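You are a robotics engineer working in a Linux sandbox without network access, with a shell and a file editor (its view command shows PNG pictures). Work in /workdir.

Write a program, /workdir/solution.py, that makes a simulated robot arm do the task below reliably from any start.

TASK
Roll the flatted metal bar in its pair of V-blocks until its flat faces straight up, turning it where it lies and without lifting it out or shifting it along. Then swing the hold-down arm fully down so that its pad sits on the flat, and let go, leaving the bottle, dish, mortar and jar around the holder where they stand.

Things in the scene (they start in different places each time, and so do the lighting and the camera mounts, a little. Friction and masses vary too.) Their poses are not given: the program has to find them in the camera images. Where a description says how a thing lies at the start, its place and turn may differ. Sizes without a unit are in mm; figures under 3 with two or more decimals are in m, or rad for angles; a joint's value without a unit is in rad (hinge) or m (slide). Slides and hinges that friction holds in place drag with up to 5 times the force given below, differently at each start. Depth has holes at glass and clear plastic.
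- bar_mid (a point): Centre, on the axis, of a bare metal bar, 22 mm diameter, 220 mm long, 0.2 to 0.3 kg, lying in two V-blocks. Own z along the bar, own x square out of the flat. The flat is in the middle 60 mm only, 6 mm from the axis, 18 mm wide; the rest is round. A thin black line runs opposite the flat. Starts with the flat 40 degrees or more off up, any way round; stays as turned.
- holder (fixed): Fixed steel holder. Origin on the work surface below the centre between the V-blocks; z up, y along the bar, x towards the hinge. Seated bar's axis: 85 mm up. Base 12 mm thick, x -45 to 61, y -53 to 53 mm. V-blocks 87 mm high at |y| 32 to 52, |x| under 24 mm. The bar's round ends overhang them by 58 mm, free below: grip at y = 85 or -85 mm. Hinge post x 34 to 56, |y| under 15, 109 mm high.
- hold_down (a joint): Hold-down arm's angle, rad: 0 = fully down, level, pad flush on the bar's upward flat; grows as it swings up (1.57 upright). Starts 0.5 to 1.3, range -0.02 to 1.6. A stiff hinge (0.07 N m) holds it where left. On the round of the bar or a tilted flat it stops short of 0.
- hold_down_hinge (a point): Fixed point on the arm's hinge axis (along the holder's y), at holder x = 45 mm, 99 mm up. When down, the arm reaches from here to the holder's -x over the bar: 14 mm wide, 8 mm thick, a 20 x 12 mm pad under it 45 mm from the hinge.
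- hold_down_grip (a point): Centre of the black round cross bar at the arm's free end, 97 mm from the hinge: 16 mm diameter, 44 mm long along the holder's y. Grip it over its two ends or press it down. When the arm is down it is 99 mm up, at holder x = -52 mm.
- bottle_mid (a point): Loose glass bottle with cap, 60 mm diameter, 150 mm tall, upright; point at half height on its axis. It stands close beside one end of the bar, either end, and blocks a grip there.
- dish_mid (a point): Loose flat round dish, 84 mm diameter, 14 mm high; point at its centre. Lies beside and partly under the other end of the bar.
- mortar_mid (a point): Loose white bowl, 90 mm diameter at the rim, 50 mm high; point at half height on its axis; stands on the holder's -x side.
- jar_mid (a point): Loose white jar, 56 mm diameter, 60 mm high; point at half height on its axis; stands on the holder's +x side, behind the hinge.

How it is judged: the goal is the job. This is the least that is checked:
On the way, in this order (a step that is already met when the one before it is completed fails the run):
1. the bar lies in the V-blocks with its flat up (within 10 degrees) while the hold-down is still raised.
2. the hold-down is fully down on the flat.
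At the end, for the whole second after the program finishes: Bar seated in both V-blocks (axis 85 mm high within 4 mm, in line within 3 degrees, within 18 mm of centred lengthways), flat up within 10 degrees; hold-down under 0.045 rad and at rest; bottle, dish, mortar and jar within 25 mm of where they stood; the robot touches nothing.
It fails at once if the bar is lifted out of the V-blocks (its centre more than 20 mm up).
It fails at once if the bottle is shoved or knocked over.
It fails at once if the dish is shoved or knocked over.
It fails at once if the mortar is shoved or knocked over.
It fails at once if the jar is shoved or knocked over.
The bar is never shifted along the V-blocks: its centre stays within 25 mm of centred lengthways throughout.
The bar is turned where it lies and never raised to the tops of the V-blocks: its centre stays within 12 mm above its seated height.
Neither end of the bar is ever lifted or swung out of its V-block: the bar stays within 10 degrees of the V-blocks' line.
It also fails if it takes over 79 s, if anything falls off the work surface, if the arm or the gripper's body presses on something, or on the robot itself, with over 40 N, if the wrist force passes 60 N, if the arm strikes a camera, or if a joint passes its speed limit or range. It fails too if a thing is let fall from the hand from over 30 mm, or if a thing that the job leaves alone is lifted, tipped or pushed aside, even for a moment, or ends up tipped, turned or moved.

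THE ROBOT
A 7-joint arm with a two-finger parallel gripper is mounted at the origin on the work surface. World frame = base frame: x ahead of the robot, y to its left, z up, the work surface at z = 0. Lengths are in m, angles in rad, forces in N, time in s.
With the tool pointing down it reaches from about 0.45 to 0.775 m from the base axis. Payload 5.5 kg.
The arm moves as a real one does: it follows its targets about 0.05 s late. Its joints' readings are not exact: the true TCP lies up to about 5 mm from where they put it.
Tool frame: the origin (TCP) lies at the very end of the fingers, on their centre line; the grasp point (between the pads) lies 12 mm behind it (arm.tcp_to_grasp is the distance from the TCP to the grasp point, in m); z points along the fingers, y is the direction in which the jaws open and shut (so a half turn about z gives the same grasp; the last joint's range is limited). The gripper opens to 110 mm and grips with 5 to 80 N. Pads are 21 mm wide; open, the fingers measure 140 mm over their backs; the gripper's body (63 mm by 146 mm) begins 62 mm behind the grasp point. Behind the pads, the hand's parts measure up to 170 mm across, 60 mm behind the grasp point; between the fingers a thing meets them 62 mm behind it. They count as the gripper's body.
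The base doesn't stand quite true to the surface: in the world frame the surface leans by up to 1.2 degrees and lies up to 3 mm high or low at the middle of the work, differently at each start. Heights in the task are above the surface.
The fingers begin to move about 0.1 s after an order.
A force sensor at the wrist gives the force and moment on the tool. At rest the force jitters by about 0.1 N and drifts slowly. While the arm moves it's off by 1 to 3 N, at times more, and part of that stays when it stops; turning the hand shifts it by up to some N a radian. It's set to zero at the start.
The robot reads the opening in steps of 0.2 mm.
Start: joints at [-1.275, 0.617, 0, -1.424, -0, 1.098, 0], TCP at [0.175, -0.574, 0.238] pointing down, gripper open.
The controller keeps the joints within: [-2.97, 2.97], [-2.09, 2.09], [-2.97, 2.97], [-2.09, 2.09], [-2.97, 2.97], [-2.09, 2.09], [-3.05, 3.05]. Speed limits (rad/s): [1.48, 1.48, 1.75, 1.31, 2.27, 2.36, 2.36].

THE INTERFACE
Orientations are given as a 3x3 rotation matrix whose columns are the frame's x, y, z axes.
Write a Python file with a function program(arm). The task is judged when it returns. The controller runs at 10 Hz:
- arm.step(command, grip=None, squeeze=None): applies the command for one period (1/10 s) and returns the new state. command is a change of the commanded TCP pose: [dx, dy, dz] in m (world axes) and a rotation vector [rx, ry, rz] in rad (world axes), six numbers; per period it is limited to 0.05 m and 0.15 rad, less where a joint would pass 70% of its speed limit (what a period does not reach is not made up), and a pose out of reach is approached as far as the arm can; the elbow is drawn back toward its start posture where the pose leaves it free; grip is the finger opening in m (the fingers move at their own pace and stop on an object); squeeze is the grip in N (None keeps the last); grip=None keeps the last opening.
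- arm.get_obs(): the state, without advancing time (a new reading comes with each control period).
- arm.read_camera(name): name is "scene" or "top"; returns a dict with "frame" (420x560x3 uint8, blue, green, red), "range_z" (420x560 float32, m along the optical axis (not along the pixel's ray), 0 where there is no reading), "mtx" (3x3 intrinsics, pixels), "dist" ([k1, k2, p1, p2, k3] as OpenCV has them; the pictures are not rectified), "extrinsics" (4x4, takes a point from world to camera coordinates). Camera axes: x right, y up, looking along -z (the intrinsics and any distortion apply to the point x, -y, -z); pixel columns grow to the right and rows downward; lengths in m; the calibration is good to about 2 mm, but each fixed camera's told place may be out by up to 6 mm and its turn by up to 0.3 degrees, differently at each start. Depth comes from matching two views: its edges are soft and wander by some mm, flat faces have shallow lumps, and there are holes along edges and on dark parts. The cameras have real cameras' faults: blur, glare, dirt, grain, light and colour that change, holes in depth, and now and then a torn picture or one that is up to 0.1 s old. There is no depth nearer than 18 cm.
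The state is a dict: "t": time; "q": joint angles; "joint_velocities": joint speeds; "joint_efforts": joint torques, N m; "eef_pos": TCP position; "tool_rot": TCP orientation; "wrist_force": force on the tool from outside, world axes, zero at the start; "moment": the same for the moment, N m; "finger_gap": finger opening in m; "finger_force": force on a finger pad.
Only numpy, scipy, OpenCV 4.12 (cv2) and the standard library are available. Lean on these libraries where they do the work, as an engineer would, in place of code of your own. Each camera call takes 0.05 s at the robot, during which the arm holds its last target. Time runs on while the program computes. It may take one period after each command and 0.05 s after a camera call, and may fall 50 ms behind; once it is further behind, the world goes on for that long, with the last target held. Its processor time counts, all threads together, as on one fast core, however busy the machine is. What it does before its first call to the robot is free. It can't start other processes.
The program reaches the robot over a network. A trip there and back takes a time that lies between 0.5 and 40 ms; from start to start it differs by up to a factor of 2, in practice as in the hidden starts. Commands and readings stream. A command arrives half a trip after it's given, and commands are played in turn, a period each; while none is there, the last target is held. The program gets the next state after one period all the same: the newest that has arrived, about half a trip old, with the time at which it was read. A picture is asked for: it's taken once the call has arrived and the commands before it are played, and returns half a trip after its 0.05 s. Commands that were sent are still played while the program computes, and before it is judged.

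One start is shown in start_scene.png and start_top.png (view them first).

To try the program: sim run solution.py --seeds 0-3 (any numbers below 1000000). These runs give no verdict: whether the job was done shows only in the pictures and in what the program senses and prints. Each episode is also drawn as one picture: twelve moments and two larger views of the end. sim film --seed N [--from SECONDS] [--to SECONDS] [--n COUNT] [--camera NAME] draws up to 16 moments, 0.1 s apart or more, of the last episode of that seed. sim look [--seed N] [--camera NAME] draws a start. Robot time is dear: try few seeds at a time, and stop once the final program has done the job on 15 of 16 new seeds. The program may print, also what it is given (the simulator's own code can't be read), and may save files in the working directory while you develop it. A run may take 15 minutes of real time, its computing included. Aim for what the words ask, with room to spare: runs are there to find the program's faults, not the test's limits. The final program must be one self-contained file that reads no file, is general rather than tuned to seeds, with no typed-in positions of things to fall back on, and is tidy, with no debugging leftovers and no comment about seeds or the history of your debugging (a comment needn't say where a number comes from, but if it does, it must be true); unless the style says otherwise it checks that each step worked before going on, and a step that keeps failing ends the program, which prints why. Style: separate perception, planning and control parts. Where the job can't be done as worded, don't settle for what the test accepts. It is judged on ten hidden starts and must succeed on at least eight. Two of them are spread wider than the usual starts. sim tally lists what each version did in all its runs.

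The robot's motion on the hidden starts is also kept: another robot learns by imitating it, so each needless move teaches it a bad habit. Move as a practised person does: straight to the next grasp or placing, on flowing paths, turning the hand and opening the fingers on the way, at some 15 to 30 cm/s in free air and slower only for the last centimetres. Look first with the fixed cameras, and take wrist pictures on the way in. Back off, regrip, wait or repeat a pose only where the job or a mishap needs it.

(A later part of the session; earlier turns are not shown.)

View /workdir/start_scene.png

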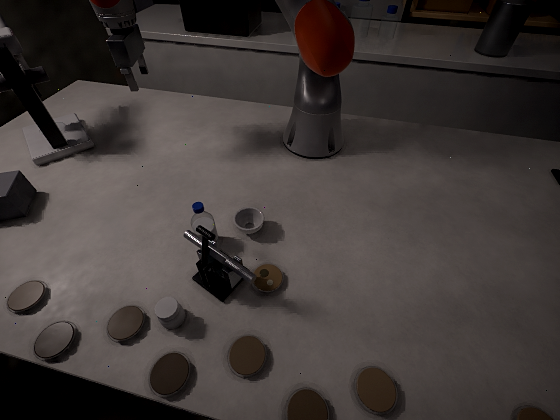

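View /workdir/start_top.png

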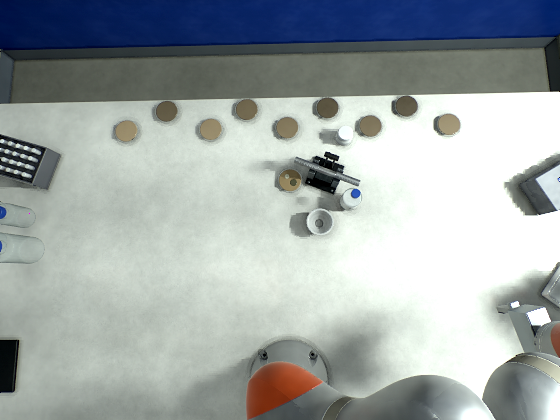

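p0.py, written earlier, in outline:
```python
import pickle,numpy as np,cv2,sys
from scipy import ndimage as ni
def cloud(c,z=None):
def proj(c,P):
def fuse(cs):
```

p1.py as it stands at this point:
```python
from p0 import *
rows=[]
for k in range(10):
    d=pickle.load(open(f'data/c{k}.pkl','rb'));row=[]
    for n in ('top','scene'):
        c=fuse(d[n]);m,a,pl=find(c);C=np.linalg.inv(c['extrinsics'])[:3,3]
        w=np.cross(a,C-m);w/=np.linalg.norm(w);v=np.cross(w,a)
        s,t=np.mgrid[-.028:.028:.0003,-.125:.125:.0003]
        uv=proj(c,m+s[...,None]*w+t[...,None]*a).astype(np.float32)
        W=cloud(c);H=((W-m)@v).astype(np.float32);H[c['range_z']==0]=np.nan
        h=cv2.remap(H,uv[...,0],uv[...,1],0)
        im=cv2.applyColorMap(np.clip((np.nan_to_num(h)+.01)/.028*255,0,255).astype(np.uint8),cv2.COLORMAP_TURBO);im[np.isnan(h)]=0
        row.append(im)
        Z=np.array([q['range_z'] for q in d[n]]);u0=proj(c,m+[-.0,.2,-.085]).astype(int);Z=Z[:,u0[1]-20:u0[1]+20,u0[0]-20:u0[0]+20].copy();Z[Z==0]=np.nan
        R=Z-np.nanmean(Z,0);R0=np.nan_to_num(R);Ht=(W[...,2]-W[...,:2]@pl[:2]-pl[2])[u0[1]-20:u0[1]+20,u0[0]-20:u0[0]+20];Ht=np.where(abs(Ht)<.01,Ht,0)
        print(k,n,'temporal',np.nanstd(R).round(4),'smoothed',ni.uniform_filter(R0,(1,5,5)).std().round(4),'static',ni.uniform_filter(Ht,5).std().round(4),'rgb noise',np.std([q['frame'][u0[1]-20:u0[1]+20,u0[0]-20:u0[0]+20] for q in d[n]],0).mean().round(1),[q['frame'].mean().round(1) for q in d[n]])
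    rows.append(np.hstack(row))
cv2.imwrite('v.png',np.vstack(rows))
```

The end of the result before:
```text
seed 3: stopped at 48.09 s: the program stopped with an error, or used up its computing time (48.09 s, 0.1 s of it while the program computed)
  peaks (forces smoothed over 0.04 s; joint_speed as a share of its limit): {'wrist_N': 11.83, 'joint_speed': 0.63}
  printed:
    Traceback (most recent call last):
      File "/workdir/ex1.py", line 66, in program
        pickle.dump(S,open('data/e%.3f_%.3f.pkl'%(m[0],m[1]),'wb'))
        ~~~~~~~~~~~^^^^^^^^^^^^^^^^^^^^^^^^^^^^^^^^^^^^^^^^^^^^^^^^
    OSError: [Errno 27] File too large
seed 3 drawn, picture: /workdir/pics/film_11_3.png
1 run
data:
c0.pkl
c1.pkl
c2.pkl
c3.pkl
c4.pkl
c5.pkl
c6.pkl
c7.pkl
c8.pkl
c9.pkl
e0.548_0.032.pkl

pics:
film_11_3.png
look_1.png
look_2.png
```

```bash
cd /workdir; ls -la data; df -h .; python3 -c "
import pickletools,pickle
f=open('data/e0.548_0.032.pkl','rb').read();print(len(f))"
```

View /workdir/pics/film_11_3.png

```text
total 226384
drwxr-xr-x 2 agent agent     4096 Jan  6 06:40 .
drwxr-xr-x 4 agent agent     4096 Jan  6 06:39 ..
-rw-r--r-- 1 agent agent 16469344 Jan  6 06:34 c0.pkl
-rw-r--r-- 1 agent agent 16469344 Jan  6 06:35 c1.pkl
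-rw-r--r-- 1 agent agent 16469344 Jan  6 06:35 c2.pkl
-rw-r--r-- 1 agent agent 16469344 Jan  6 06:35 c3.pkl
-rw-r--r-- 1 agent agent 16469344 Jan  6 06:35 c4.pkl
-rw-r--r-- 1 agent agent 16469344 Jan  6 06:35 c5.pkl
-rw-r--r-- 1 agent agent 16469344 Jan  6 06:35 c6.pkl
-rw-r--r-- 1 agent agent 16469344 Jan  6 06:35 c7.pkl
-rw-r--r-- 1 agent agent 16469344 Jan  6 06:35 c8.pkl
-rw-r--r-- 1 agent agent 16469344 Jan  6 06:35 c9.pkl
-rw-r--r-- 1 agent agent 67108864 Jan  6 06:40 e0.548_0.032.pkl
Filesystem      Size  Used Avail Use% Mounted on
/dev/vda        252G  2.1G   80G   3% /
67108864
```

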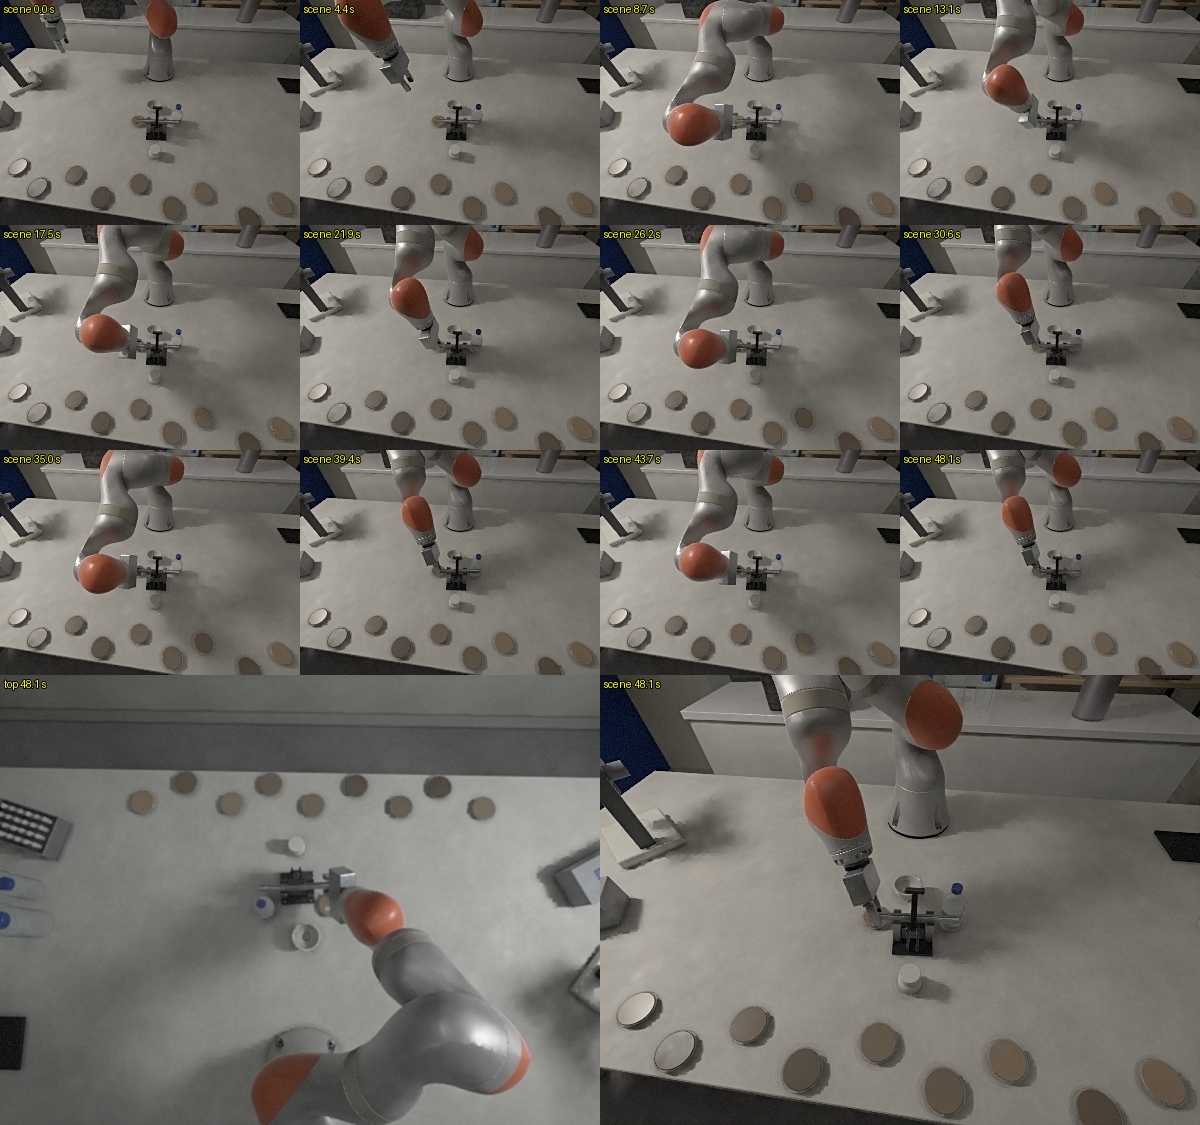

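```bash
cd /workdir; cat > rec.py <<'E'
import pickle,numpy as np
u=pickle._Unpickler(open('data/e0.548_0.032.pkl','rb'))
try:u.load()
except Exception as e:print(repr(e))
M=list(u.memo.values())
log=[m for m in M if isinstance(m,dict) and 'cp' in m];pics=[m for m in M if isinstance(m,dict) and 'roll' in m and 'scene' in m]
print(len(log),len(pics));pickle.dump(dict(log=log,pics=pics),open('data/r3.pkl','wb'))
np.set_printoptions(precision=2,suppress=True,linewidth=200)
from scipy.spatial.transform import Rotation as Rot
for i,o in enumerate(log[:215]):
  if o['tag'] in('close','sq','open') or i%3==0:
    R=o['tool_rot'];print('%.2f'%o['t'],o['tag'],o['q'],'e',(o['cp']-o['eef_pos'])*1e3,'F',R.T@o['wrist_force'],'M',R.T@o['moment'],o['g'] and round(o['g'],3),'%.4f %.1f'%(o['finger_gap'],o['finger_force']))
E
python3 rec.py; rm data/e0*
```

```text
EOFError()
432 20
0.62 go [-1.27  0.62  0.   -1.42 -0.    1.1   0.  ] e [0.23 0.27 0.  ] F [-0.1  -0.16 -0.12] M [0. 0. 0.] 0.05 0.1105 0.0
0.92 go [-1.26  0.61  0.   -1.44  0.    1.1   0.02] e [1.47 1.7  0.08] F [ 0.26 -0.22  0.47] M [ 0.01 -0.01  0.01] 0.05 0.0506 0.0
1.22 go [-1.24  0.59  0.   -1.46  0.    1.1   0.05] e [2.47 2.91 0.14] F [-0.21 -0.46  0.31] M [ 0.   -0.03 -0.  ] 0.05 0.0500 0.0
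1.52 go [-1.2   0.57  0.01 -1.49  0.    1.11  0.1 ] e [3.34 3.97 0.22] F [-0.35 -0.52  0.54] M [ 0.   -0.06 -0.01] 0.05 0.0500 0.0
1.82 go [-1.15  0.55  0.01 -1.53  0.01  1.12  0.17] e [4.04 4.84 0.24] F [-0.3   0.    0.29] M [ 0.01 -0.1   0.  ] 0.05 0.0500 0.0
2.12 go [-1.09  0.53  0.02 -1.56  0.02  1.13  0.25] e [4.58 5.5  0.27] F [-0.22 -0.61 -0.24] M [ 0.01 -0.13  0.  ] 0.05 0.0500 0.0
2.42 go [-1.03  0.51  0.04 -1.59  0.03  1.15  0.34] e [4.98 6.01 0.31] F [-0.46 -0.31 -0.88] M [ 0.02 -0.17 -0.  ] 0.05 0.0500 0.0
2.72 go [-0.96  0.5   0.06 -1.6   0.05  1.16  0.44] e [5.24 6.31 0.33] F [-0.08  0.31  0.46] M [ 0.02 -0.21  0.  ] 0.05 0.0500 0.0
3.02 go [-0.88  0.49  0.07 -1.61  0.07  1.18  0.54] e [5.34 6.43 0.35] F [-0.53 -0.25  0.22] M [ 0.02 -0.27  0.  ] 0.05 0.0500 0.0
3.32 go [-0.81  0.5   0.09 -1.6   0.1   1.2   0.64] e [5.28 6.37 0.34] F [-0.73  0.39 -0.2 ] M [ 0.01 -0.3   0.  ] 0.05 0.0500 0.0
3.62 go [-0.74  0.51  0.11 -1.58  0.12  1.21  0.73] e [5.09 6.12 0.32] F [-0.3   0.06  0.26] M [ 0.01 -0.35  0.  ] 0.05 0.0500 0.0
3.92 go [-0.67  0.53  0.13 -1.55  0.15  1.23  0.82] e [4.7  5.68 0.28] F [ 0.29  0.51 -0.26] M [ 0.01 -0.4   0.01] 0.05 0.0500 0.0
4.22 go [-0.61  0.55  0.15 -1.52  0.17  1.24  0.9 ] e [4.21 5.08 0.24] F [-0.3   0.86  0.05] M [ 0.   -0.42  0.01] 0.05 0.0500 0.0
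4.52 go [-0.56  0.58  0.16 -1.48  0.19  1.25  0.97] e [3.56 4.22 0.22] F [ 0.06 -0.19  0.58] M [ 0.   -0.44  0.01] 0.05 0.0500 0.0
4.82 go [-0.52  0.6   0.17 -1.44  0.21  1.26  1.02] e [2.73 3.25 0.18] F [ 0.11 -0.16  0.37] M [-0.   -0.48  0.01] 0.05 0.0500 0.0
5.12 go [-0.49  0.62  0.17 -1.41  0.22  1.27  1.06] e [1.76 2.05 0.12] F [-0.41  0.33 -0.03] M [-0.01 -0.5   0.01] 0.05 0.0500 0.0
5.42 go [-0.48  0.63  0.17 -1.4   0.23  1.27  1.08] e [0.62 0.72 0.03] F [-0.11 -0.02  0.06] M [-0.01 -0.5   0.01] 0.05 0.0500 0.0
5.72 hover [-0.47  0.63  0.17 -1.39  0.23  1.28  1.09] e [ 0.14  0.39 -1.01] F [ 0.2  -0.15 -0.35] M [-0.01 -0.51  0.01] None 0.0500 0.0
6.02 hover [-0.44  0.67  0.16 -1.35  0.21  1.31  1.12] e [ 0.33  0.93 -2.55] F [-0.23 -0.12  0.19] M [-0.1  -0.51  0.01] None 0.0500 0.0
6.32 hover [-0.4   0.75  0.14 -1.29  0.18  1.38  1.18] e [ 0.42  1.29 -3.6 ] F [-0.03 -0.28  0.26] M [-0.23 -0.5   0.02] None 0.0500 0.0
6.62 hover [-0.36  0.84  0.12 -1.19  0.16  1.47  1.24] e [ 0.48  1.46 -4.13] F [ 0.24  0.15 -0.32] M [-0.39 -0.49  0.  ] None 0.0500 0.0
6.92 hover [-0.31  0.96  0.11 -1.08  0.14  1.58  1.31] e [ 0.48  1.51 -4.18] F [-0.28  0.63 -0.35] M [-0.57 -0.47  0.  ] None 0.0500 0.0
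7.22 hover [-0.27  1.08  0.1  -0.95  0.12  1.69  1.36] e [ 0.44  1.34 -3.74] F [-0.43  0.45  0.26] M [-0.73 -0.45  0.01] None 0.0500 0.0
7.52 hover [-0.25  1.19  0.09 -0.82  0.12  1.8   1.41] e [ 0.34  1.03 -2.81] F [-0.16  0.88  0.2 ] M [-0.86 -0.42  0.02] None 0.0500 0.0
7.82 hover [-0.23  1.27  0.08 -0.72  0.12  1.88  1.44] e [ 0.2   0.48 -1.43] F [-0.41 -0.01 -0.02] M [-0.94 -0.39  0.  ] None 0.0500 0.0
8.12 hover [-0.22  1.29  0.08 -0.69  0.12  1.9   1.45] e [ 0.04 -0.02  0.1 ] F [-0.38  0.15  0.08] M [-0.96 -0.39  0.02] None 0.0500 0.0
8.53 down [-0.22  1.29  0.09 -0.7   0.11  1.9   1.45] e [-0.63  0.32 -0.72] F [-0.21  0.3  -0.09] M [-0.95 -0.39  0.01] None 0.0500 0.0
8.82 down [-0.22  1.27  0.09 -0.78  0.11  1.84  1.45] e [-2.75  1.31 -3.1 ] F [-0.23 -0.01  0.52] M [-0.95 -0.39  0.02] None 0.0500 0.0
9.12 down [-0.22  1.25  0.09 -0.87  0.11  1.76  1.44] e [-1.59  0.75 -1.87] F [-0.38  0.38  0.2 ] M [-0.96 -0.38  0.01] None 0.0500 0.0
9.43 down [-0.22  1.25  0.09 -0.89  0.11  1.75  1.44] e [0.03 0.02 0.01] F [-0.14 -0.08  0.14] M [-0.96 -0.38  0.02] None 0.0500 0.0
9.82 close [-0.22  1.25  0.09 -0.89  0.11  1.75  1.44] e [-0.01 -0.01 -0.02] F [-0.16  0.09  0.21] M [-0.95 -0.38  0.01] 0.04 0.0500 0.0
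9.93 close [-0.22  1.25  0.09 -0.89  0.11  1.75  1.44] e [ 0.01 -0.02  0.01] F [-0.18  0.13  0.15] M [-0.95 -0.39  0.01] 0.038 0.0415 0.0
10.03 close [-0.22  1.25  0.09 -0.89  0.11  1.75  1.44] e [0.03 0.02 0.01] F [-0.28  0.06  0.1 ] M [-0.95 -0.39  0.01] 0.036 0.0385 0.0
10.12 close [-0.22  1.25  0.09 -0.89  0.11  1.75  1.44] e [0.01 0.01 0.01] F [-0.18  0.12  0.07] M [-0.95 -0.39  0.02] 0.034 0.0363 0.0
10.22 close [-0.22  1.25  0.09 -0.89  0.11  1.75  1.44] e [ 0.02 -0.03  0.02] F [-0.02  0.1  -0.01] M [-0.96 -0.38  0.01] 0.032 0.0342 0.0
10.32 close [-0.22  1.25  0.09 -0.89  0.11  1.75  1.44] e [ 0.02 -0.02 -0.01] F [-0.11 -0.01  0.3 ] M [-0.96 -0.39  0.01] 0.03 0.0322 0.0
10.43 close [-0.22  1.25  0.09 -0.89  0.11  1.75  1.44] e [ 0.03  0.01 -0.02] F [-0.29  0.02  0.08] M [-0.95 -0.39  0.01] 0.028 0.0302 0.0
10.53 close [-0.22  1.25  0.09 -0.89  0.11  1.75  1.44] e [ 0.01  0.01 -0.02] F [-0.15  0.1   0.24] M [-0.96 -0.39  0.02] 0.026 0.0283 0.0
10.62 close [-0.22  1.25  0.09 -0.89  0.11  1.75  1.44] e [ 0.01 -0.01 -0.02] F [-0.16  0.22  0.29] M [-0.94 -0.38  0.02] 0.024 0.0263 0.0
10.72 close [-0.22  1.25  0.09 -0.89  0.11  1.75  1.44] e [-0.01 -0.01 -0.  ] F [-0.25  0.89  0.14] M [-1.07 -0.38  0.01] 0.022 0.0243 0.3
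10.82 close [-0.22  1.25  0.09 -0.89  0.11  1.75  1.44] e [-0.04 -0.01  0.02] F [-0.15  0.77 -0.33] M [-1.11 -0.36  0.02] 0.02 0.0223 0.4
10.93 sq [-0.22  1.25  0.09 -0.89  0.11  1.75  1.44] e [-0.06  0.01  0.01] F [ 0.04  0.96 -0.23] M [-1.14 -0.34  0.05] 0.0 0.0214 25.0
11.03 sq [-0.22  1.25  0.09 -0.89  0.11  1.75  1.44] e [-0.04 -0.03  0.03] F [ 0.03  1.01 -0.29] M [-1.14 -0.35  0.06] 0.0 0.0214 25.0
11.12 sq [-0.22  1.25  0.09 -0.89  0.11  1.75  1.44] e [-0.05  0.    0.  ] F [ 0.13  1.01 -0.34] M [-1.14 -0.35  0.06] 0.0 0.0214 25.0
11.22 sq [-0.22  1.25  0.09 -0.89  0.11  1.75  1.44] e [-0.03  0.    0.02] F [ 0.11  0.97 -0.26] M [-1.14 -0.34  0.05] 0.0 0.0214 25.0
11.32 roll [-0.23  1.24  0.09 -0.9   0.11  1.73  1.44] e [ 0.06 -0.11  0.11] F [ 0.59  0.86 -1.09] M [-1.02 -0.2   0.03] None 0.0214 25.0
11.62 roll [-0.25  1.13  0.11 -1.07  0.12  1.54  1.38] e [ 0.15  0.11 -0.32] F [-0.38 -0.05  0.87] M [-0.73 -0.5  -0.04] None 0.0214 25.0
12.03 roll [-0.26  1.09  0.12 -1.14  0.13  1.45  1.35] e [ 0.2  -0.11  0.09] F [ 0.38  0.02 -1.11] M [-0.49 -0.29 -0.16] None 0.0214 25.0
12.33 roll [-0.29  1.02  0.13 -1.26  0.14  1.3   1.3 ] e [ 0.13  0.08 -0.21] F [-0.71 -1.11  0.14] M [-0.23 -0.57 -0.17] None 0.0214 25.0
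12.73 roll [-0.32  0.96  0.15 -1.37  0.16  1.15  1.23] e [ 0.51 -0.11 -0.04] F [ 0.7  -4.16 -1.44] M [ 0.6  -0.33 -0.25] None 0.0214 25.0
13.14 roll [-0.34  0.92  0.17 -1.43  0.18  1.06  1.19] e [ 0.49 -0.08  0.03] F [ 0.37 -6.39 -2.98] M [ 1.16 -0.35 -0.27] None 0.0214 25.1
13.44 roll [-0.4   0.86  0.21 -1.56  0.22  0.87  1.09] e [ 0.85 -0.07 -0.02] F [ 1.28 -7.67 -3.55] M [ 1.59 -0.16 -0.32] None 0.0214 25.1
13.84 roll [-0.43  0.84  0.24 -1.62  0.25  0.78  1.04] e [ 0.8 -0.3  0.2] F [ 0.85 -9.91 -5.74] M [ 2.18 -0.1  -0.4 ] None 0.0214 25.2
14.14 roll [-0.5   0.81  0.3  -1.71  0.29  0.64  0.93] e [ 0.81 -0.17  0.09] F [ 2.23 -8.71 -5.99] M [ 2.03  0.13 -0.34] None 0.0214 25.1
14.55 roll [-0.6   0.81  0.39 -1.8   0.35  0.48  0.81] e [ 0.87 -0.39  0.37] F [ 1.83 -8.12 -6.97] M [ 2.07  0.14 -0.31] None 0.0214 25.1
14.95 roll [-0.67  0.82  0.46 -1.84  0.37  0.39  0.73] e [ 0.51 -0.32  0.15] F [ 1.99 -6.77 -7.67] M [ 1.98  0.1  -0.29] None 0.0214 25.1
15.25 roll [-0.85  0.88  0.64 -1.93  0.4   0.2   0.56] e [ 0.87 -0.28  0.43] F [ 2.56 -5.93 -6.77] M [ 1.87  0.25 -0.23] None 0.0214 25.1
15.56 open [-0.87  0.89  0.66 -1.94  0.39  0.19  0.55] e [ 0.43 -0.17  0.13] F [ 1.44 -5.41 -7.71] M [ 1.91  0.06 -0.25] 0.036 0.0214 25.1
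15.66 open [-0.87  0.89  0.66 -1.94  0.39  0.19  0.55] e [0.02 0.02 0.  ] F [-0.18  0.15 -0.12] M [ 0.74 -0.44  0.01] 0.036 0.0336 0.0
15.76 open [-0.87  0.89  0.66 -1.94  0.38  0.19  0.56] e [ 0.01  0.02 -0.02] F [-0.11  0.05 -0.05] M [ 0.75 -0.44  0.01] 0.036 0.0357 0.0
15.86 open [-0.87  0.89  0.67 -1.94  0.38  0.19  0.56] e [ 0.01 -0.   -0.  ] F [ 0.03 -0.15  0.11] M [ 0.74 -0.44  0.  ] 0.036 0.0360 0.0
16.06 back [-0.86  0.89  0.66 -1.94  0.37  0.19  0.57] e [ 0.06 -0.    0.04] F [-0.19 -0.39  0.08] M [ 0.74 -0.44  0.01] None 0.0360 0.0
16.36 back [-0.74  0.84  0.54 -1.88  0.37  0.32  0.68] e [-0.09 -0.05  0.23] F [-0.58 -0.55  0.15] M [ 0.63 -0.48  0.  ] None 0.0360 0.0
16.66 back [-0.53  0.81  0.33 -1.74  0.32  0.58  0.89] e [-0.5  -0.22  0.08] F [-0.22 -0.15  0.21] M [ 0.32 -0.51  0.01] None 0.0360 0.0
16.96 back [-0.37  0.87  0.18 -1.53  0.23  0.91  1.11] e [-0.67 -0.22  0.11] F [ 0.22  0.28 -0.09] M [-0.07 -0.51  0.01] None 0.0360 0.0
17.26 back [-0.28  1.    0.11 -1.29  0.17  1.25  1.27] e [-0.58 -0.13  0.23] F [-0.7   0.5   0.52] M [-0.47 -0.48  0.01] None 0.0360 0.0
17.56 back [-0.24  1.14  0.08 -1.06  0.14  1.55  1.37] e [-0.39 -0.07  0.27] F [-0.12 -0.04  0.14] M [-0.77 -0.43  0.02] None 0.0360 0.0
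17.86 back [-0.22  1.23  0.07 -0.91  0.13  1.72  1.43] e [-0.11 -0.05  0.2 ] F [0.04 0.19 0.34] M [-0.94 -0.39  0.  ] None 0.0360 0.0
18.16 back [-0.22  1.25  0.07 -0.89  0.13  1.75  1.43] e [ 0.03 -0.01  0.04] F [-0.2   0.01  0.01] M [-0.95 -0.39  0.02] None 0.0360 0.0
18.26 close [-0.22  1.25  0.07 -0.89  0.12  1.75  1.44] e [ 0.02  0.   -0.01] F [-0.1   0.16  0.14] M [-0.95 -0.39  0.02] 0.032 0.0360 0.0
18.36 close [-0.22  1.25  0.08 -0.89  0.12  1.75  1.44] e [ 0.01 -0.   -0.02] F [0.06 0.21 0.15] M [-0.95 -0.39  0.02] 0.03 0.0325 0.0
18.46 close [-0.22  1.25  0.08 -0.89  0.12  1.75  1.44] e [ 0.02  0.02 -0.01] F [-0.07  0.21  0.15] M [-0.94 -0.39  0.02] 0.028 0.0302 0.0
18.56 close [-0.22  1.25  0.08 -0.89  0.12  1.75  1.44] e [0.02 0.02 0.  ] F [-0.1  0.2  0.2] M [-0.95 -0.39  0.01] 0.026 0.0283 0.0
18.66 close [-0.22  1.25  0.08 -0.89  0.12  1.75  1.44] e [-0.01  0.01 -0.  ] F [-0.19  0.22  0.11] M [-0.96 -0.38  0.01] 0.024 0.0263 0.0
18.76 close [-0.22  1.25  0.08 -0.89  0.12  1.75  1.44] e [-0.   -0.01  0.02] F [-0.04  0.94  0.11] M [-1.06 -0.38  0.  ] 0.022 0.0243 0.3
18.86 close [-0.22  1.25  0.08 -0.89  0.12  1.75  1.44] e [-0.04  0.01  0.  ] F [ 0.06  1.14 -0.34] M [-1.11 -0.36  0.02] 0.02 0.0223 0.4
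18.96 sq [-0.22  1.25  0.08 -0.89  0.12  1.75  1.44] e [-0.06  0.   -0.  ] F [ 0.1   1.06 -0.36] M [-1.14 -0.34  0.06] 0.0 0.0214 25.0
19.06 sq [-0.22  1.25  0.08 -0.89  0.12  1.75  1.44] e [-0.05 -0.01  0.02] F [-0.04  1.12 -0.53] M [-1.15 -0.34  0.06] 0.0 0.0214 25.0
19.16 sq [-0.22  1.25  0.08 -0.89  0.12  1.75  1.44] e [-0.04  0.02  0.01] F [ 0.07  1.22 -0.31] M [-1.14 -0.34  0.06] 0.0 0.0214 25.0
19.26 sq [-0.22  1.25  0.08 -0.89  0.12  1.75  1.44] e [-0.03 -0.    0.03] F [ 0.13  1.08 -0.37] M [-1.14 -0.34  0.05] 0.0 0.0214 25.0
19.36 roll [-0.22  1.24  0.08 -0.9   0.12  1.73  1.43] e [ 0.07 -0.09  0.11] F [ 0.46  0.7  -1.47] M [-1.02 -0.19  0.02] None 0.0214 25.0
19.66 roll [-0.25  1.13  0.1  -1.07  0.13  1.54  1.38] e [ 0.16  0.09 -0.31] F [-0.35 -0.3   0.53] M [-0.73 -0.5  -0.04] None 0.0214 25.0
20.07 roll [-0.26  1.09  0.11 -1.14  0.13  1.45  1.34] e [ 0.22 -0.12  0.09] F [ 0.65  0.04 -1.01] M [-0.48 -0.28 -0.15] None 0.0214 25.0
20.37 roll [-0.29  1.02  0.13 -1.26  0.15  1.3   1.29] e [ 0.14  0.11 -0.2 ] F [-0.64 -1.36  0.13] M [-0.23 -0.55 -0.17] None 0.0214 25.0
20.77 roll [-0.32  0.95  0.15 -1.37  0.17  1.15  1.23] e [ 0.52 -0.1  -0.03] F [ 0.22 -4.83 -1.19] M [ 0.61 -0.32 -0.25] None 0.0214 25.0
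21.18 roll [-0.34  0.92  0.16 -1.43  0.18  1.06  1.19] e [ 0.48 -0.04  0.03] F [ 0.32 -6.21 -3.16] M [ 1.16 -0.34 -0.27] None 0.0214 25.1
21.48 roll [-0.4   0.86  0.21 -1.56  0.23  0.87  1.09] e [ 0.84 -0.08 -0.03] F [ 1.71 -7.76 -3.76] M [ 1.6  -0.16 -0.32] None 0.0214 25.1
21.88 roll [-0.43  0.84  0.24 -1.62  0.25  0.78  1.03] e [ 0.81 -0.33  0.21] F [ 1.28 -9.46 -5.86] M [ 2.19 -0.08 -0.39] None 0.0214 25.2
22.18 roll [-0.5   0.81  0.3  -1.71  0.3   0.64  0.93] e [ 0.82 -0.14  0.11] F [ 2.22 -8.66 -6.15] M [ 2.04  0.14 -0.35] None 0.0214 25.1
22.58 roll [-0.6   0.81  0.39 -1.8   0.35  0.49  0.8 ] e [ 0.88 -0.41  0.38] F [ 1.91 -8.29 -7.43] M [ 2.17  0.17 -0.33] None 0.0214 25.1
22.98 roll [-0.67  0.82  0.46 -1.84  0.38  0.4   0.72] e [ 0.51 -0.31  0.15] F [ 1.86 -6.56 -7.56] M [ 2.02  0.1  -0.3 ] None 0.0214 25.1
23.28 roll [-0.85  0.88  0.64 -1.93  0.4   0.2   0.56] e [ 0.88 -0.29  0.42] F [ 2.49 -5.62 -6.78] M [ 1.89  0.26 -0.24] None 0.0214 25.1
23.59 open [-0.87  0.89  0.66 -1.94  0.39  0.19  0.55] e [ 0.44 -0.21  0.13] F [ 1.45 -5.65 -7.81] M [ 1.94  0.08 -0.26] 0.036 0.0214 25.1
23.69 open [-0.87  0.89  0.66 -1.94  0.39  0.19  0.55] e [ 0.   -0.01 -0.02] F [-0.2   0.01 -0.03] M [ 0.75 -0.44  0.01] 0.036 0.0336 0.0
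23.79 open [-0.87  0.89  0.66 -1.94  0.39  0.19  0.55] e [ 0.    0.03 -0.01] F [-0.05 -0.07  0.13] M [ 0.74 -0.44  0.  ] 0.036 0.0357 0.0
```

```bash
cd /workdir; cat > p2.py <<'E'
from p0 import *
d=pickle.load(open('data/c3.pkl','rb'));P=pickle.load(open('data/r3.pkl','rb'))['pics']
cols=[]
for n in ('top','scene'):
    c=fuse(d[n]);m,a,pl=find(c);C=np.linalg.inv(c['extrinsics'])[:3,3]
    w=np.cross(a,C-m);w/=np.linalg.norm(w)
    s,t=np.mgrid[-.017:.017:.0003,-.125:.125:.0003]
    uv=proj(c,m+s[...,None]*w+t[...,None]*a).astype(np.float32);rows=[]
    for l,f in [('start',c['frame'])]+[('%d %d %s'%(p['roll'],p['phi'],p['tag']),p[n]['frame']) for p in P[1:17]]:
        im=cv2.remap(f.astype(np.float32),uv[...,0],uv[...,1],0);im=np.clip(im*1.2,0,255).astype(np.uint8);cv2.putText(im,l,(0,12),0,.5,(0,0,255));rows.append(im)
    cols.append(np.vstack(rows))
cv2.imwrite('v.png',np.hstack(cols))
E
python3 p2.py
```

View /workdir/v.png

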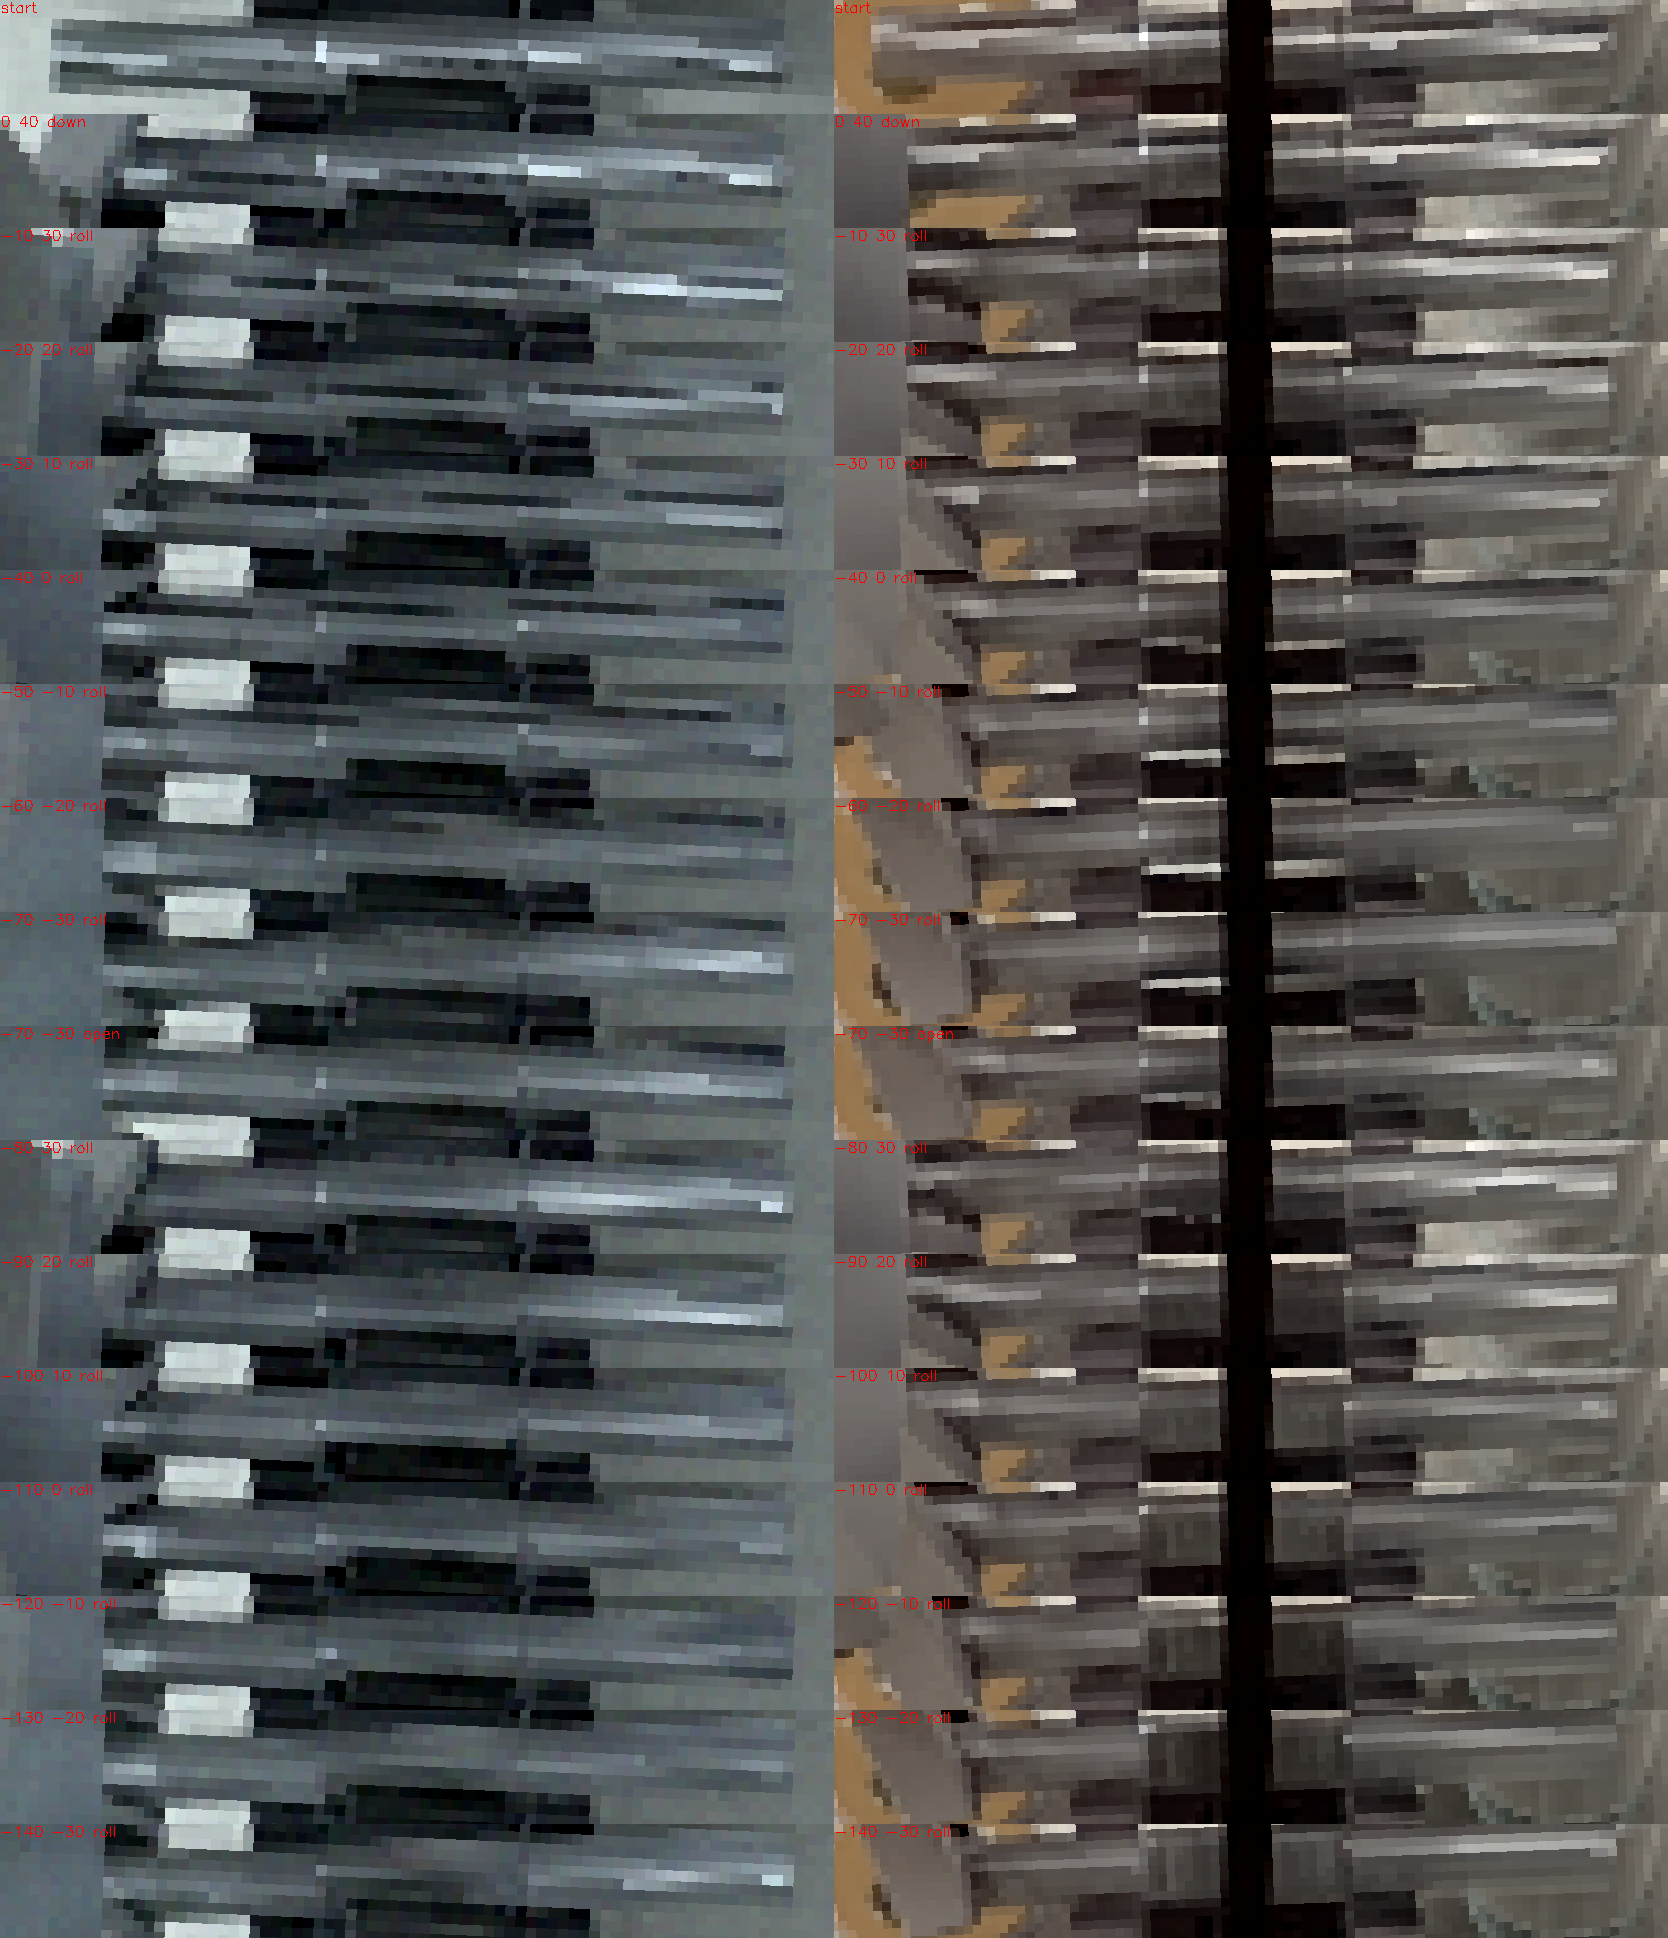

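```bash
cd /workdir; cat > p3.py <<'E'
from p0 import *
def rect(c,img,m,a,s,t,interp=cv2.INTER_LINEAR):
    C=np.linalg.inv(c['extrinsics'])[:3,3];w=np.cross(a,C-m);w/=np.linalg.norm(w)
    uv=proj(c,m+s[:,None,None]*w+t[None,:,None]*a).astype(np.float32)
    return cv2.remap(img,uv[...,0],uv[...,1],interp),w
def refine(c,m,a):
    g=np.log(c['frame'].mean(2)+15).astype(np.float32);s=np.arange(-.022,.022,.00025);t=np.arange(-.104,.104,.001)
    I,w=rect(c,g,m,a,s,t);G=np.gradient(I,axis=0);G=np.tanh(G/.04);sc=[];ks=np.arange(-.05,.05,.001)
    yy,xx=np.mgrid[:len(s),:len(t)].astype(np.float32)
    for k in ks:
        p=cv2.remap(G,xx,(yy+k*t/.00025).astype(np.float32),1).mean(1);sc.append((p**2).sum())
    k=ks[np.argmax(sc)];a=a+k*w;a/=np.linalg.norm(a)
    I,w=rect(c,np.log(c['frame']+15),m,a,s,t,cv2.INTER_CUBIC);E=np.sqrt(np.linalg.norm(np.gradient(I,axis=0),axis=2)).mean(1)
    sc=E[:-88]+E[88:];o=s[44:-44];sc[abs(o)>.005]=0;return m+w*o[np.argmax(sc)],a,k,o[np.argmax(sc)]
def coords(c,m,a):
    C=np.linalg.inv(c['extrinsics'])[:3,3];r=cloud(c,np.ones((420,560)))-C;w=np.cross(a,C-m);w/=np.linalg.norm(w);v=np.cross(w,a)
    X=C+r*(((m-C)@v)/(r@v))[...,None]-m;return X@w,X@a
if __name__=='__main__':
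  rows=[]
  for k in range(10):
    d=pickle.load(open(f'data/c{k}.pkl','rb'));row=[]
    for n in ('top','scene'):
        c=fuse(d[n]);m,a,pl=find(c);m,a,kk,o=refine(c,m,a);print(k,n,round(kk,3),round(o,4),np.degrees(np.arctan2(a[0],a[1])).round(1))
        S,T=coords(c,m,a);g=c['frame'].mean(2);mx=np.percentile(g[(abs(S)<.018)&(abs(T)<.1)],99.5)*1.05
        for sets in ([(-.104,-.056,(255,0,0)),(.056,.104,(0,0,255))],[(-.027,0,(255,0,0)),(0,.027,(0,0,255))]):
            im=np.full((190,460,3),255,np.uint8)
            for x in (-11,0,11):cv2.line(im,(230+x*12,0),(230+x*12,190),(0,200,0))
            for lo,hi,col in sets:
                M=(abs(S)<.018)&(T>lo)&(T<hi)
                for s_,g_ in zip(S[M],g[M]):cv2.circle(im,(int(230+s_*12000),int(188-g_/mx*185)),2,col,-1)
            cv2.rectangle(im,(0,0),(459,189),(0,0,0));cv2.putText(im,f'{k} {n}',(2,14),0,.5,(0,0,0));row.append(im)
    rows.append(np.hstack(row))
  cv2.imwrite('v.png',np.vstack(rows))
E
python3 p3.py
```

View /workdir/v.png

```text
0 top -0.033 0.0003 25.2
0 scene -0.003 -0.003 25.1
1 top -0.003 0.0013 20.9
1 scene -0.009 -0.0032 21.3
2 top -0.003 0.0005 -23.2
2 scene 0.003 0.0028 -23.2
3 top -0.003 -0.001 -4.0
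3 scene 0.003 0.0033 -4.5
4 top -0.007 0.0005 21.9
4 scene -0.003 0.0043 21.5
5 top -0.013 -0.0002 6.0
5 scene -0.004 -0.0032 6.3
6 top -0.024 0.0003 13.9
6 scene 0.005 -0.0025 14.2
7 top 0.013 -0.0002 11.4
7 scene -0.003 -0.0032 11.2
8 top 0.017 0.0003 -14.8
8 scene 0.0 -0.0027 -14.9
9 top -0.005 0.0008 -13.7
9 scene -0.011 0.0035 -13.9
```

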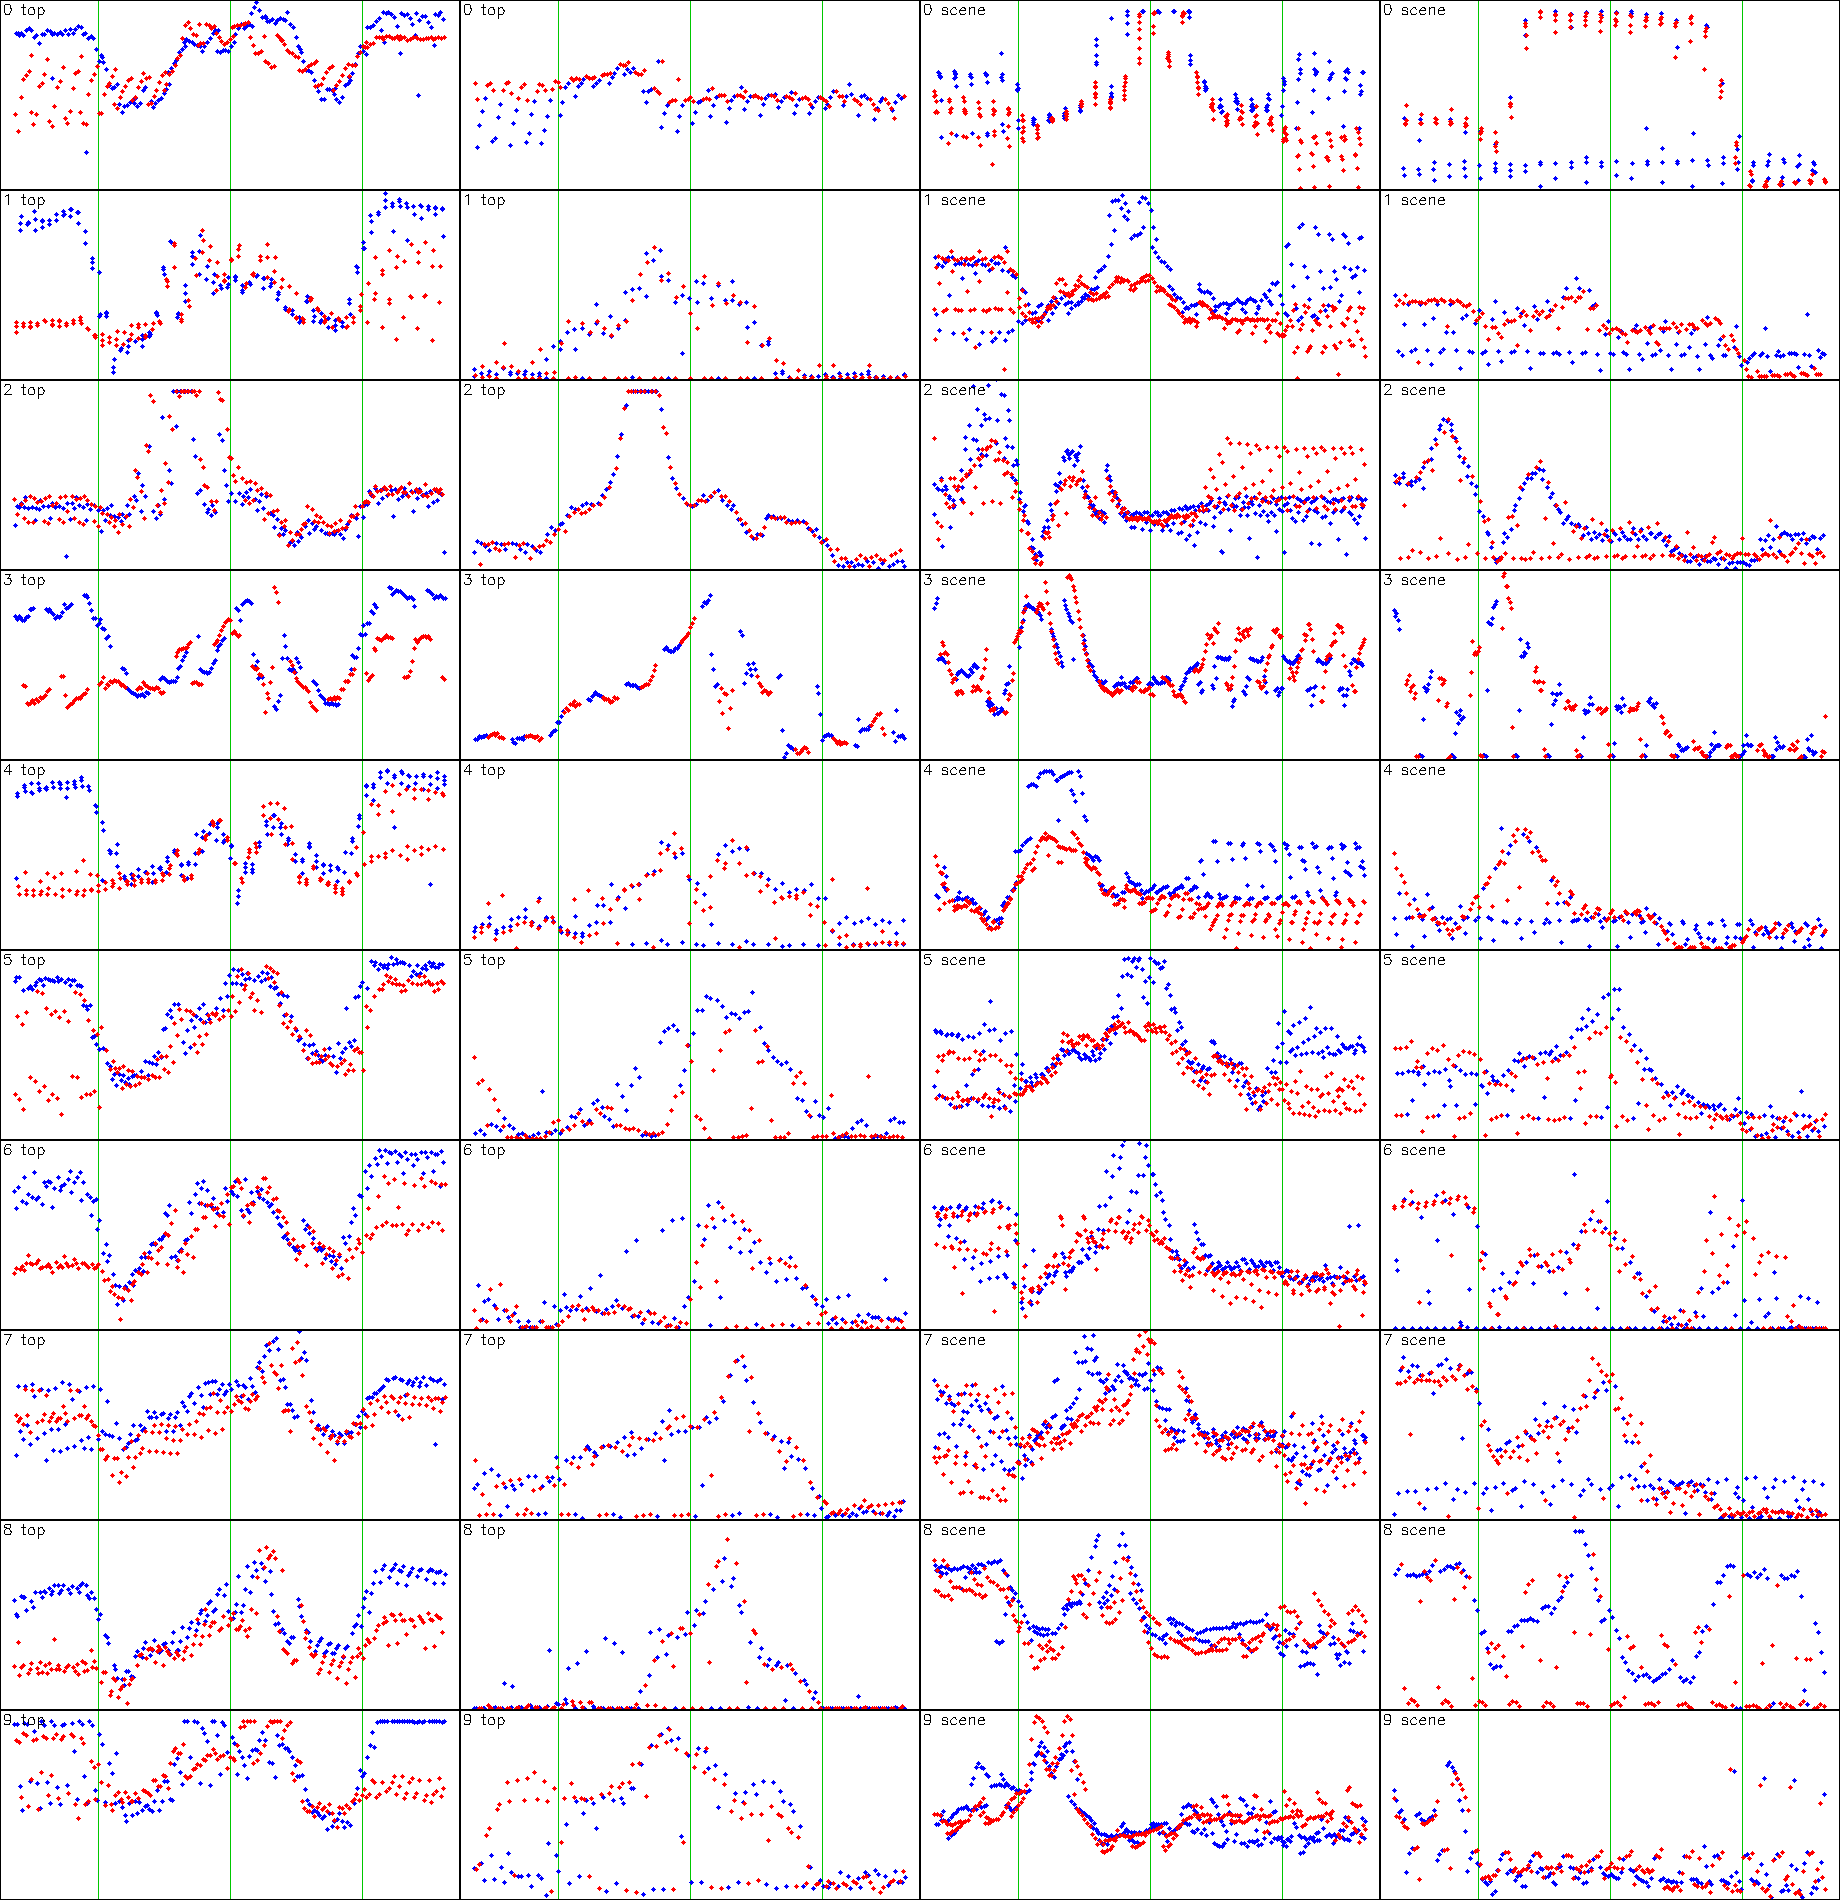

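```bash
cd /workdir; cat > k1.py <<'E'
exec(open('k0.py').read().split('o=pickle')[0]);D[6]=.2835
L=pickle.load(open('data/r3.pkl','rb'))['log'];q0=L[0]['q']
for name,wt in (('all',np.ones(7)),('q3',np.eye(7)[2]),('no1',1-np.eye(7)[0])):
 for k in (0,.005,.01,.02,.05,.1):
  q=q0.copy();E=[]
  for o in L:
    for i in range(2):
        a,B,J=fk(q);e=np.r_[o['eef_pos']-a,Rot.from_matrix(o['tool_rot']@B.T).as_rotvec()];Ji=J.T@np.linalg.inv(J@J.T+1e-6*np.eye(6))
        q=q+Ji@e+(i==0)*k*(np.eye(7)-Ji@J)@((q0-q)*wt)
    E.append(q-o['q'])
  print(name,k,np.abs(E).max(0).round(3))
E
python3 k1.py
```

```text
all 0 [0.055 0.017 0.084 0.    0.153 0.016 0.137]
all 0.005 [0.078 0.024 0.112 0.    0.198 0.025 0.176]
all 0.01 [0.076 0.023 0.107 0.    0.18  0.024 0.159]
all 0.02 [0.071 0.021 0.1   0.    0.164 0.022 0.145]
all 0.05 [0.075 0.022 0.104 0.    0.169 0.023 0.149]
all 0.1 [0.082 0.025 0.112 0.    0.189 0.026 0.166]
q3 0 [0.055 0.017 0.084 0.    0.153 0.016 0.137]
q3 0.005 [0.106 0.034 0.156 0.    0.296 0.036 0.263]
q3 0.01 [0.134 0.042 0.186 0.    0.359 0.047 0.317]
q3 0.02 [0.159 0.048 0.22  0.    0.392 0.059 0.345]
q3 0.05 [0.177 0.052 0.245 0.    0.406 0.067 0.356]
q3 0.1 [0.21  0.061 0.287 0.    0.465 0.083 0.403]
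no1 0 [0.055 0.017 0.084 0.    0.153 0.016 0.137]
no1 0.005 [0.197 0.066 0.278 0.    0.528 0.084 0.458]
no1 0.01 [0.213 0.07  0.295 0.    0.556 0.093 0.481]
no1 0.02 [0.21  0.069 0.291 0.    0.545 0.091 0.473]
no1 0.05 [0.21  0.068 0.29  0.    0.531 0.091 0.459]
no1 0.1 [0.218 0.067 0.302 0.    0.52  0.091 0.451]
```

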